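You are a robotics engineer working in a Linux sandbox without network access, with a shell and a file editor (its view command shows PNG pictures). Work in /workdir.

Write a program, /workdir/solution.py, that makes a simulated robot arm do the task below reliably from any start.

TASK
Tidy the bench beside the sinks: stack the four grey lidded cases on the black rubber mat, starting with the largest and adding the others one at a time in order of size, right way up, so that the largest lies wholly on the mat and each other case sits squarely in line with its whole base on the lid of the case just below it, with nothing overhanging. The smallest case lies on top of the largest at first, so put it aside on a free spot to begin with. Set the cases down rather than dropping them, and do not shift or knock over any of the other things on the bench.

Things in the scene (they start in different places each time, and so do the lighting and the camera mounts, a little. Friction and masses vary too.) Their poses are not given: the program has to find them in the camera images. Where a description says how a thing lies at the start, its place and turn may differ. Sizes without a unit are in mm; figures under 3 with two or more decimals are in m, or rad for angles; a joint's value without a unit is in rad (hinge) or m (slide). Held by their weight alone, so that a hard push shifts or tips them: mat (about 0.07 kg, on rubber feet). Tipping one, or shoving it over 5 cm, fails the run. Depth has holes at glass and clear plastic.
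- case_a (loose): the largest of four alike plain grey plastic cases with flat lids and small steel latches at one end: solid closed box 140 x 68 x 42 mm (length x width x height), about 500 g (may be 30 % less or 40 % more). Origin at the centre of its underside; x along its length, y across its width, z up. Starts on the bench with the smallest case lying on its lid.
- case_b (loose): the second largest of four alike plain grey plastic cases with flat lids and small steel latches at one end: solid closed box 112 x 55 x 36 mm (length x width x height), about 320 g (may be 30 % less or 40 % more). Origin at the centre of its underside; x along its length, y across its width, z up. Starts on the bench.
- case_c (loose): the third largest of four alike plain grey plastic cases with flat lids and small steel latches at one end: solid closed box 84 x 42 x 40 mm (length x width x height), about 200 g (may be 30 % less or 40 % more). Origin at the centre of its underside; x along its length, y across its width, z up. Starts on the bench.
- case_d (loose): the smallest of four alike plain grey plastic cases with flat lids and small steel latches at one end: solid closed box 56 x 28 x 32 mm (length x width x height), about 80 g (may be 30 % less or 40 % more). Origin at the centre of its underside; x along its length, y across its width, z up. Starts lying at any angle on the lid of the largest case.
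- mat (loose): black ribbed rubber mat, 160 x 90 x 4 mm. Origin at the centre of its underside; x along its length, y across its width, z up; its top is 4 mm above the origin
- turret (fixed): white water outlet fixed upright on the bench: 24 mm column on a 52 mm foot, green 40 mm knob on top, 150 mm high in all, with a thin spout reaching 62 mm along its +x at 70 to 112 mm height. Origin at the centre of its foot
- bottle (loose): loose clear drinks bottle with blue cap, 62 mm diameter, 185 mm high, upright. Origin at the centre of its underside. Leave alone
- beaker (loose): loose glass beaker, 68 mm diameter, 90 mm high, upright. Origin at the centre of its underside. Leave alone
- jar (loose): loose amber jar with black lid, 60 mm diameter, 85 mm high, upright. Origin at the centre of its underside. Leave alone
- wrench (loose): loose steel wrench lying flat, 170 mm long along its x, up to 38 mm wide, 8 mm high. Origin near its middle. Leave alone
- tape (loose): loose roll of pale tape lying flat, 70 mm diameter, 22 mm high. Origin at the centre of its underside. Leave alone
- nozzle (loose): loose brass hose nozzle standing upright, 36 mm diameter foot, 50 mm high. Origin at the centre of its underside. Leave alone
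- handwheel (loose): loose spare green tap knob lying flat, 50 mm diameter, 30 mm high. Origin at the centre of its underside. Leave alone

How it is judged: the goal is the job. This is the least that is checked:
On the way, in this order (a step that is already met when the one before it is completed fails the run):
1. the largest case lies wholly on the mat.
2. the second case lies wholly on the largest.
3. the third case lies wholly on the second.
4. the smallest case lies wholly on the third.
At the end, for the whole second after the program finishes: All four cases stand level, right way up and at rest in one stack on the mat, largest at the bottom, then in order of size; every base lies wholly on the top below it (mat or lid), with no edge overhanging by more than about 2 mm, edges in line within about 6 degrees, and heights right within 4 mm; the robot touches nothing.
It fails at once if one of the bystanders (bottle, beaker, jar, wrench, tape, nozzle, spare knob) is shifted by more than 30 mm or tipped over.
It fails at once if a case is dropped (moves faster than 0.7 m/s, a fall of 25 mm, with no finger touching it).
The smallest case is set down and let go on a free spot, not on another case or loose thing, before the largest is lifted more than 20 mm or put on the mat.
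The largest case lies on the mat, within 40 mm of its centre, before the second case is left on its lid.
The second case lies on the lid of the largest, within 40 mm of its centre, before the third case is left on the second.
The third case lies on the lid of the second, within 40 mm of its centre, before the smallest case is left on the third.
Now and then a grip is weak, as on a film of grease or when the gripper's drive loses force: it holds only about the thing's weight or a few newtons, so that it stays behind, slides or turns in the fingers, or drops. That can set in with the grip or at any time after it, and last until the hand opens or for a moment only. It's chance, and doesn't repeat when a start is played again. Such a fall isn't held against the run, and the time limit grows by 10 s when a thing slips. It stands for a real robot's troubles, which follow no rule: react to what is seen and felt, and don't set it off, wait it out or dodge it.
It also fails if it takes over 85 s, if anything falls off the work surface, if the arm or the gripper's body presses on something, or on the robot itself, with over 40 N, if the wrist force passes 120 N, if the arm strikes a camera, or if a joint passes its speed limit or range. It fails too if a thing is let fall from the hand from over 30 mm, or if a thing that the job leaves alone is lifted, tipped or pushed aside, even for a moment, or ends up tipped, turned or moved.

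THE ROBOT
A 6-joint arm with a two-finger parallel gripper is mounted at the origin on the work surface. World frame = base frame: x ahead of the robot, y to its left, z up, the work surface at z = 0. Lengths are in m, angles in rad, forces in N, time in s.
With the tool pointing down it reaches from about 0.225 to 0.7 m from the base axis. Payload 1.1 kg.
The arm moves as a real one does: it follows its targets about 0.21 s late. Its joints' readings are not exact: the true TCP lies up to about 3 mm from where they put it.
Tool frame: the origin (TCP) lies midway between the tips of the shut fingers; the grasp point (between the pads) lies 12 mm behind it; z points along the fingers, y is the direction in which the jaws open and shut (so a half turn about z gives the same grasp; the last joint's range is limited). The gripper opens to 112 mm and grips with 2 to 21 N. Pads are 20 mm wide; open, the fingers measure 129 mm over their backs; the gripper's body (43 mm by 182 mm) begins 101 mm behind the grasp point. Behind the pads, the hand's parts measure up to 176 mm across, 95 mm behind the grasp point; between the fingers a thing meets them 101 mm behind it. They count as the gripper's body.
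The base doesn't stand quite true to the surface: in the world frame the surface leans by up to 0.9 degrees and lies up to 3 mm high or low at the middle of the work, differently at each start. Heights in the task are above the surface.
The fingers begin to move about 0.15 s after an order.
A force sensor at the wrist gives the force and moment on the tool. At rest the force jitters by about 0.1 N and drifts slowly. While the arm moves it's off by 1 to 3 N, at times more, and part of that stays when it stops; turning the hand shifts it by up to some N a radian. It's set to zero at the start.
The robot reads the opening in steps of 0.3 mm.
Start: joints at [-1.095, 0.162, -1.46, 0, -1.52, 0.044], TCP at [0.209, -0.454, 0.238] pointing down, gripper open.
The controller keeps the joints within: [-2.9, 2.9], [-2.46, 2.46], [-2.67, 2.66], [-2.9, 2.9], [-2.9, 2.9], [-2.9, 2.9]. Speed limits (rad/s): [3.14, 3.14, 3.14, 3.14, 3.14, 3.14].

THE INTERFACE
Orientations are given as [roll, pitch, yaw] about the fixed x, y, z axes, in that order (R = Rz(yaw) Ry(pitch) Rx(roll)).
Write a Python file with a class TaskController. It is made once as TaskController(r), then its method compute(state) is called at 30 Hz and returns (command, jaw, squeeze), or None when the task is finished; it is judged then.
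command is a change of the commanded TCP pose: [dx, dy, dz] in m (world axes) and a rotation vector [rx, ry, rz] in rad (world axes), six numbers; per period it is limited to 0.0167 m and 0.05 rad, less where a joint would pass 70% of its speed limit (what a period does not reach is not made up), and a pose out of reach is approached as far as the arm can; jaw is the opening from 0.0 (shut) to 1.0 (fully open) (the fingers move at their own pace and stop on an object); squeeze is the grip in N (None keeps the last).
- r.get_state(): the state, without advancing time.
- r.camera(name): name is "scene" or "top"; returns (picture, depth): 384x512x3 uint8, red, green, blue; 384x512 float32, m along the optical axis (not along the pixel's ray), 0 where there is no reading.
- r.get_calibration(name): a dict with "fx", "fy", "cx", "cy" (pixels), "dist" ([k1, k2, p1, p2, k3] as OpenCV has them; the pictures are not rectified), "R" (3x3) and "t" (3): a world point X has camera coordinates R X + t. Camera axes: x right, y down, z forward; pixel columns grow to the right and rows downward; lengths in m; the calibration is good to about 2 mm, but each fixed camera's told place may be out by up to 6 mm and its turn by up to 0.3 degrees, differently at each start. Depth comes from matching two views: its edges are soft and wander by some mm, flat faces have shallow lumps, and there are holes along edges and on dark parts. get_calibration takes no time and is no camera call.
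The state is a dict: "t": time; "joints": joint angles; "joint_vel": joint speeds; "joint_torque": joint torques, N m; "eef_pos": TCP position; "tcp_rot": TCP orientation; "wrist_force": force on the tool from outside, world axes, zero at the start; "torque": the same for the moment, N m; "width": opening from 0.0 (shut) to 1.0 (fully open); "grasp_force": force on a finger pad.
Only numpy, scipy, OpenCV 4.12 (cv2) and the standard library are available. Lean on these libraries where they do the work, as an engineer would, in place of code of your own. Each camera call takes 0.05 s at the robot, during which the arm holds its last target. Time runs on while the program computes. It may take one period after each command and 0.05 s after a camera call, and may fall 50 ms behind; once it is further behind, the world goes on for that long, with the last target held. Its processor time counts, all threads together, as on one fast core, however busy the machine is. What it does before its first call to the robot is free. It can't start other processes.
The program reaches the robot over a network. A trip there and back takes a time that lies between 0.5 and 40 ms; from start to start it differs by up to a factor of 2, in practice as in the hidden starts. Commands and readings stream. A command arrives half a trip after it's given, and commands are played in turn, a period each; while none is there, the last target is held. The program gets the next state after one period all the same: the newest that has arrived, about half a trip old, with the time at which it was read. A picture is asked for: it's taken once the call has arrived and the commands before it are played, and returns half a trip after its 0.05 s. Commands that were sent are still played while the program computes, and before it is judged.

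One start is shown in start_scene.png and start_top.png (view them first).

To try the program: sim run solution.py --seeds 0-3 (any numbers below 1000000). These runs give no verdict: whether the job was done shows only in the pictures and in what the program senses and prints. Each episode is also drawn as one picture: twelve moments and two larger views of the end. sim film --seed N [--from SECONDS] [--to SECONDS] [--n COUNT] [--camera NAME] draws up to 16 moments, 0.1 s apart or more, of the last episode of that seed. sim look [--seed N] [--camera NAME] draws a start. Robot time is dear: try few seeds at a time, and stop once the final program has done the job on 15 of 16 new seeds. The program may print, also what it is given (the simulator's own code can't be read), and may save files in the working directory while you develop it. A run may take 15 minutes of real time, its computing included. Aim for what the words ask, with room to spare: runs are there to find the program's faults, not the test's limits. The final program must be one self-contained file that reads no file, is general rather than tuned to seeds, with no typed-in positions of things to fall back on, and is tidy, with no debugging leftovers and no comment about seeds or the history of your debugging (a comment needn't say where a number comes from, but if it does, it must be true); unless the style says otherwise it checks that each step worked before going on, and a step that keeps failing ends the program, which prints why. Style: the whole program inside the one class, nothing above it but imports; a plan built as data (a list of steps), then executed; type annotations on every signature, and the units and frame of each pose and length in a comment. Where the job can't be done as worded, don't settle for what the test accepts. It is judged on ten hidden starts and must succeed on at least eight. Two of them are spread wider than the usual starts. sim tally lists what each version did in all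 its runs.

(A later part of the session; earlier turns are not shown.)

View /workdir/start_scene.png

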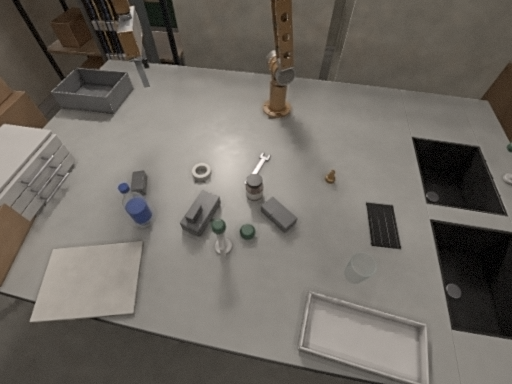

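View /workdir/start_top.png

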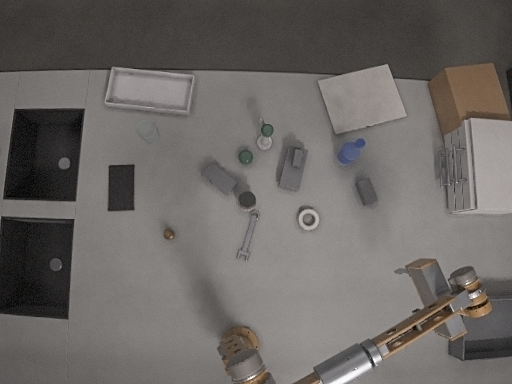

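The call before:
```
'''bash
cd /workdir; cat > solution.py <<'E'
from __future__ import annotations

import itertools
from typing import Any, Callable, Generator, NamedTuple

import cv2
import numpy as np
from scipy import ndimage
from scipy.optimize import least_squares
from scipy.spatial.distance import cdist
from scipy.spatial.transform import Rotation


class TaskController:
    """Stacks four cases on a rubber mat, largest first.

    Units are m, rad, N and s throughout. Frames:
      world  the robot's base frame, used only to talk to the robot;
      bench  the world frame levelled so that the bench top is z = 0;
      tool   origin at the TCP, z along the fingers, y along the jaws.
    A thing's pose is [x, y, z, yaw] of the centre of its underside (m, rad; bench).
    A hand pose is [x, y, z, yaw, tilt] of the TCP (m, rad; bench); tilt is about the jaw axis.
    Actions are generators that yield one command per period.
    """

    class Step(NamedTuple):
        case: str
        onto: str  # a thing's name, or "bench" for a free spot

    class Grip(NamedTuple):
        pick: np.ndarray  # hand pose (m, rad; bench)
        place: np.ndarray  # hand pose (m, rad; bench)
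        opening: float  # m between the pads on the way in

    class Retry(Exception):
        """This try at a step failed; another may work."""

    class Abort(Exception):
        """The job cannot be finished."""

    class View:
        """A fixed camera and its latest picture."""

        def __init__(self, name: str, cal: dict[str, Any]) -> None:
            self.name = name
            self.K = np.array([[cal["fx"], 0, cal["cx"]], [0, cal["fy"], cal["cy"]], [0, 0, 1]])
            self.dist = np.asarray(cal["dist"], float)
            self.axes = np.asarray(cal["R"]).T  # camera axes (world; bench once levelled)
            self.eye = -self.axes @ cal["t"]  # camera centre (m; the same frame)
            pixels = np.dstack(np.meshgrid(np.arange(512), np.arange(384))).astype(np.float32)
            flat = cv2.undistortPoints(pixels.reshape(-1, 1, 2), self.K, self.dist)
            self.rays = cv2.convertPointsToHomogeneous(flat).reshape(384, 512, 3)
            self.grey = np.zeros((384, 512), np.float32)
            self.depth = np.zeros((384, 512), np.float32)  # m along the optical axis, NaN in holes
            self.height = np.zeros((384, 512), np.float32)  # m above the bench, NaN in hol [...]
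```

View /workdir/a.png

View /workdir/b.png

```text
0 cpu 0.80 [0.79, 0.77, 0.71, 0.79, 0.63, 0.91, 0.88, 0.77, 0.7, 0.87, 0.83, 0.83, 0.88, 0.76, 0.82, 0.91, 0.84, 0.86, 0.89, 0.81]
   mat [ 384.6 -376.4    0.     6.6] depth [-0.6  0.4  0.9] [array([-0.3,  0.5,  0. ]), array([-0.4, -0.6, -0.3])]
   case_a [489.2 237.1   0.   61.3] depth [-0.2  0.7 -1.3] [array([ 0.2, -0.7,  0.1]), array([-0.1,  2.9, -0.9])]
   case_b [460.4 486.7   0.   59.2] depth [ 0.2 -0.7  0.8] [array([ 0.2, -0.7, -0.4]), array([ 0.3,  1.5, -0.4])]
   case_c [ 559.9 -145.5    0.   170.6] depth [ 0.4 -0.6 -0.5] [array([-0.3,  1.1,  0.5]), array([ 0.4, -0.6, -0.5])]
   case_d [495.4 246.6  42.   59.1] depth [-0.7 -0.2 -4.1] [array([ 0.2, -0.7, -0.8]), array([ 0.6, -0. , -5. ])]
      case_d tilt 0.0 gap 14 T 2.1 zmax 82 zend 30 cpu 0.01 0.01
      case_a tilt 0.0 gap 14 T 2.6 zmax 84 zend 30 cpu 0.00 0.01
      case_b tilt 0.0 gap 14 T 2.8 zmax 129 zend 30 cpu 0.00 0.01
      case_c tilt 0.0 gap 14 T 1.5 zmax 122 zend 30 cpu 0.00 0.01
      case_d tilt 0.0 gap 14 T 1.4 zmax 162 zend 30 cpu 0.00 0.01
1 cpu 0.83 [0.76, 0.77, 0.66, 0.79, 0.73, 0.91, 0.87, 0.76, 0.74, 0.87, 0.89, 0.86, 0.86, 0.83, 0.86, 0.93, 0.84, 0.89, 0.88, 0.87]
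   mat [ 450.7 -348.3    0.   147.5] depth [ 0.2 -0.7  0. ] [array([ 0.2, -0.7,  0.3]), array([-0.7, -0.2,  0. ])]
   case_a [510.1 161.7   0.  151.2] depth [1.2 1.1 1.3] [array([-0.2,  0.7, -0.3]), array([ 0.2, -0.7,  0.3])]
   case_b [ 503.3 -127.7    0.    14.2] depth [ 1.1 -2.3  0.8] [array([-0.6, -0.7,  0.4]), array([ 2.2, -3. , -2.5])]
   case_c [432.6 445.6   0.  132.3] depth [ 2.1 -0.1  2.7] [array([ 0.7, -0. ,  0.5]), array([-0. , -0.7,  0.5])]
   case_d [498.1 161.6  42.  139.2] depth [-1.1  1.   3.3] [array([-0.7, -0.1, -1.7]), array([0.6, 1.5, 0.9])]
      case_d tilt 0.0 gap 14 T 2.1 zmax 82 zend 62 cpu 0.01 0.01
      case_a tilt 0.0 gap 14 T 2.3 zmax 129 zend 30 cpu 0.00 0.01
      case_b tilt 0.2 gap 14 T 1.2 zmax 88 zend 30 cpu 0.02 0.02
      case_c tilt 0.0 gap 14 T 2.6 zmax 129 zend 30 cpu 0.00 0.01
      case_d tilt 0.0 gap 14 T 1.7 zmax 162 zend 30 cpu 0.00 0.01
2 cpu 0.83 [0.83, 0.76, 0.79, 0.82, 0.75, 0.89, 0.87, 0.79, 0.76, 0.87, 0.86, 0.88, 0.83, 0.77, 0.87, 0.91, 0.87, 0.9, 0.9, 0.85]
   mat [ 414.8 -469.     0.   148.9] depth [ 0.2 -0.7  1.1] [array([ 0.2, -0.7,  0. ]), array([-0.2,  0.7, -0.3])]
   case_a [609.9 -64.9   0.   63.2] depth [ 0.2  1.6 -0.7] [array([-0.7, -0.2,  0.7]), array([ 0.7,  2.5, -0.3])]
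   case_b [466.  148.5   0.   56.3] depth [-1.   1.2  1.2] [array([-1. ,  1.3,  1.3]), array([ 0.1, -0.7,  0. ])]
   case_c [336.2 348.7   0.  122.7] depth [-1.2  1.  -2.7] [array([0.2, 0.7, 1.1]), array([-0.2, -0.7, -0.9])]
   case_d [595.8 -87.3  42.   61.7] depth [ 0.2 -0.7  0.8] [array([-0.2,  0.7,  0.9]), array([-0.7, -0.2,  0.8])]
      case_d tilt 0.0 gap 14 T 1.6 zmax 82 zend 30 cpu 0.01 0.01
      case_a tilt 0.0 gap 14 T 2.0 zmax 72 zend 54 cpu 0.00 0.01
      case_b tilt 0.0 gap 14 T 2.6 zmax 129 zend 30 cpu 0.00 0.01
      case_c tilt 0.0 gap 14 T 3.0 zmax 122 zend 30 cpu 0.00 0.01
      case_d tilt 0.0 gap 14 T 1.2 zmax 162 zend 30 cpu 0.00 0.01
3 cpu 0.80 [0.82, 0.79, 0.83, 0.81, 0.8, 0.92, 0.93, 0.76, 0.75, 0.87, 0.84, 0.81, 0.83, 0.85, 0.84, 0.95, 0.84, 0.88, 0.85, 0.87]
   mat [617.5 256.3   0.   25.3] depth [ 0.2  0.7 -0.3] [array([-0.7,  0.2,  0. ]), array([-0.2, -0.7, -0.3])]
   case_a [ 608.3 -108.7    0.   157.8] depth [-1.  -1.2 -0.3] [array([-0.1, -1.6,  0.2]), array([ 0.7,  0.3, -0.3])]
   case_b [ 457.8 -369.3    0.    17.1] depth [0.3 0.6 0.4] [array([0.7, 2.8, 0. ]), array([-1.3, -0.9, -1.6])]
   case_c [415.7 401.2   0.  164.4] depth [-2.5  0.2 -4.4] [array([-2.3,  1.1, -0.5]), array([-1.6, -0.1,  1.6])]
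   case_d [ 585.  -101.8   42.   142.5] depth [-2.6 -0.9  0. ] [array([-0.7, -0.1, -0.9]), array([-0.7, -0.1,  0. ])]
      case_d tilt 0.0 gap 14 T 1.6 zmax 114 zend 84 cpu 0.01 0.01
      case_a tilt -0.4 gap 14 T 2.3 zmax 153 zend 92 cpu 0.01 0.02
      case_b tilt 0.0 gap 14 T 2.3 zmax 129 zend 23 cpu 0.02 0.01
      case_c tilt 0.0 gap 14 T 1.4 zmax 122 zend 30 cpu 0.00 0.01
      case_d tilt 0.0 gap 14 T 1.3 zmax 162 zend 30 cpu 0.00 0.01
4 cpu 0.81 [0.89, 0.73, 0.85, 0.82, 0.78, 0.93, 0.92, 0.74, 0.76, 0.88, 0.88, 0.85, 0.85, 0.76, 0.83, 0.95, 0.83, 0.9, 0.87, 0.81]
   mat [487.9 219.3   0.   37.2] depth [0.1 0.7 0.3] [array([0.1, 0.7, 0. ]), array([-0.4, -0.3,  0. ])]
   case_a [439.4 447.5   0.  165.3] depth [-1.3  0.9 -0.3] [array([-0.6, -0.4, -0.7]), array([-0.4,  0.6,  0.7])]
   case_b [ 527.6 -198.1    0.    33.4] depth [0.4 2.1 1.6] [array([-1.5, -0.4,  0.5]), array([ 1.1,  0.1, -1.2])]
   case_c [ 456.5 -462.2    0.    53.9] depth [-1.5  0.5  1.1] [array([-0.1,  0.7, -0.5]), array([-0.7, -0.1,  0.5])]
   case_d [444.3 448.5  42.   15. ] depth [ 1.8 -0.8  0. ] [array([ 0.6, -0.5,  2.4]), array([ 0.6, -0.4, -5.8])]
      case_d tilt 0.0 gap 14 T 1.5 zmax 82 zend 67 cpu 0.01 0.01
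      case_a tilt 0.2 gap 14 T 1.3 zmax 61 zend 23 cpu 0.02 0.01
      case_b tilt 0.0 gap 14 T 1.7 zmax 129 zend 30 cpu 0.00 0.01
      case_c tilt 0.0 gap 14 T 2.4 zmax 129 zend 30 cpu 0.00 0.01
      case_d tilt 0.0 gap 14 T 1.4 zmax 162 zend 30 cpu 0.00 0.01
5 cpu 0.81 [0.89, 0.79, 0.85, 0.83, 0.83, 0.93, 0.93, 0.76, 0.72, 0.89, 0.87, 0.87, 0.87, 0.85, 0.85, 0.95, 0.83, 0.9, 0.91, 0.88]
   mat [547.5 206.5   0.   -0.9] depth [ 0.5 -0.5  0.9] [array([ 0.5, -0.5,  0. ]), array([-2. , -0.5,  0. ])]
   case_a [338.2 390.7   0.  161.5] depth [-0.3  0.6  1. ] [array([ 0.6,  0.3, -0.3]), array([-0.6, -0.3,  0.2])]
   case_b [474.1 -31.1   0.  110. ] depth [1.2 1.  0. ] [array([-0. ,  1.6,  1.6]), array([ 0.7, -0.3,  0.5])]
   case_c [ 527.4 -258.6    0.     8.4] depth [0.9 0.6 1.6] [array([0.1, 2.5, 1.1]), array([-0.4, -0.6, -1.1])]
   case_d [347.3 384.6  42.  170.1] depth [-1.   1.7  2.5] [array([-0.6, -0.7,  0.9]), array([ 0.6,  0.9, -0.8])]
      case_d tilt 0.0 gap 14 T 1.6 zmax 82 zend 63 cpu 0.01 0.01
      case_a tilt 0.0 gap 14 T 1.3 zmax 72 zend 49 cpu 0.00 0.01
      case_b tilt 0.0 gap 14 T 1.8 zmax 129 zend 72 cpu 0.00 0.01
      case_c tilt 0.4 gap 14 T 1.8 zmax 133 zend 28 cpu 0.02 0.01
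      case_d tilt 0.0 gap 14 T 1.8 zmax 162 zend 30 cpu 0.00 0.01
6 cpu 0.77 [0.88, 0.78, 0.85, 0.83, 0.81, 0.92, 0.93, 0.77, 0.75, 0.87, 0.86, 0.81, 0.89, 0.81, 0.85, 0.95, 0.86, 0.88, 0.88, 0.85]
   mat [682.8 -70.3   0.  170. ] depth [-0.4  0.6  0. ] [array([0.6, 0.4, 0. ]), array([-0.4,  0.6,  0. ])]
   case_a [486.8 305.1   0.  156.6] depth [ 1.2 -1.1 -1.6] [array([-0.2,  0.7, -0.5]), array([-0.7, -0.3,  0. ])]
   case_b [ 423.9 -267.2    0.    47.9] depth [ 1.4  0.8 -0.4] [array([-0. ,  0.7,  0. ]), array([ 0.4, -0.4,  0.8])]
   case_c [531.3 156.1   0.   39.5] depth [2.2 1.2 0.5] [array([-0.1, -0.7,  0.2]), array([ 0.7, -0.1, -1.1])]
   case_d [505.5 295.5  42.   91.7] depth [ 0.5 -1.5  0.8] [array([ 0.6, -0.4, -2.5]), array([-0.5,  0.5,  2.5])]
      case_d tilt 0.0 gap 14 T 1.9 zmax 124 zend 60 cpu 0.01 0.01
      case_a tilt 0.0 gap 14 T 2.2 zmax 194 zend 141 cpu 0.00 0.01
      case_b tilt 0.0 gap 14 T 1.5 zmax 86 zend 30 cpu 0.00 0.01
      case_c tilt 0.0 gap 14 T 1.9 zmax 189 zend 48 cpu 0.00 0.01
      case_d tilt 0.0 gap 14 T 1.4 zmax 162 zend 30 cpu 0.00 0.01
7 cpu 0.77 [0.86, 0.74, 0.87, 0.79, 0.75, 0.92, 0.88, 0.77, 0.76, 0.89, 0.87, 0.86, 0.84, 0.82, 0.84, 0.93, 0.85, 0.9, 0.86, 0.85]
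   mat [479.7 -71.3   0.  157.8] depth [ 0.3 -0.7 -0.3] [array([-0.7, -0.3,  0. ]), array([ 0.3, -0.7,  0.3])]
   case_a [540.3 314.4   0.   45.3] depth [-1.6 -0.9 -0.3] [array([-0. , -0.7, -1.2]), array([0.7, 1.4, 0.2])]
   case_b [657.5 187.7   0.  149.1] depth [-1.5  0.3 -1.6] [array([-0.7, -0.2,  0.4]), array([-1. ,  1.2,  0. ])]
   case_c [ 378.5 -280.1    0.     7.8] depth [-0.6  0.4  2.2] [array([ 0.3,  1.5, -0.5]), array([-0. , -1.5,  0.5])]
   case_d [543.9 321.2  42.  165.8] depth [-2.1  2.1 -0.8] [array([-0.6, -0.4, -0.9]), array([-0.5, -0.3,  1.7])]
      case_d tilt 0.0 gap 14 T 1.6 zmax 82 zend 69 cpu 0.01 0.01
      case_a tilt 0.2 gap 14 T 1.7 zmax 131 zend 114 cpu 0.01 0.01
      case_b tilt -0.6 gap 14 T 2.0 zmax 135 zend 68 cpu 0.02 0.01
      case_c tilt -0.2 gap 8 T 1.5 zmax 124 zend 23 cpu 0.02 0.01
      case_d tilt 0.0 gap 14 T 1.8 zmax 162 zend 30 cpu 0.00 0.01
```

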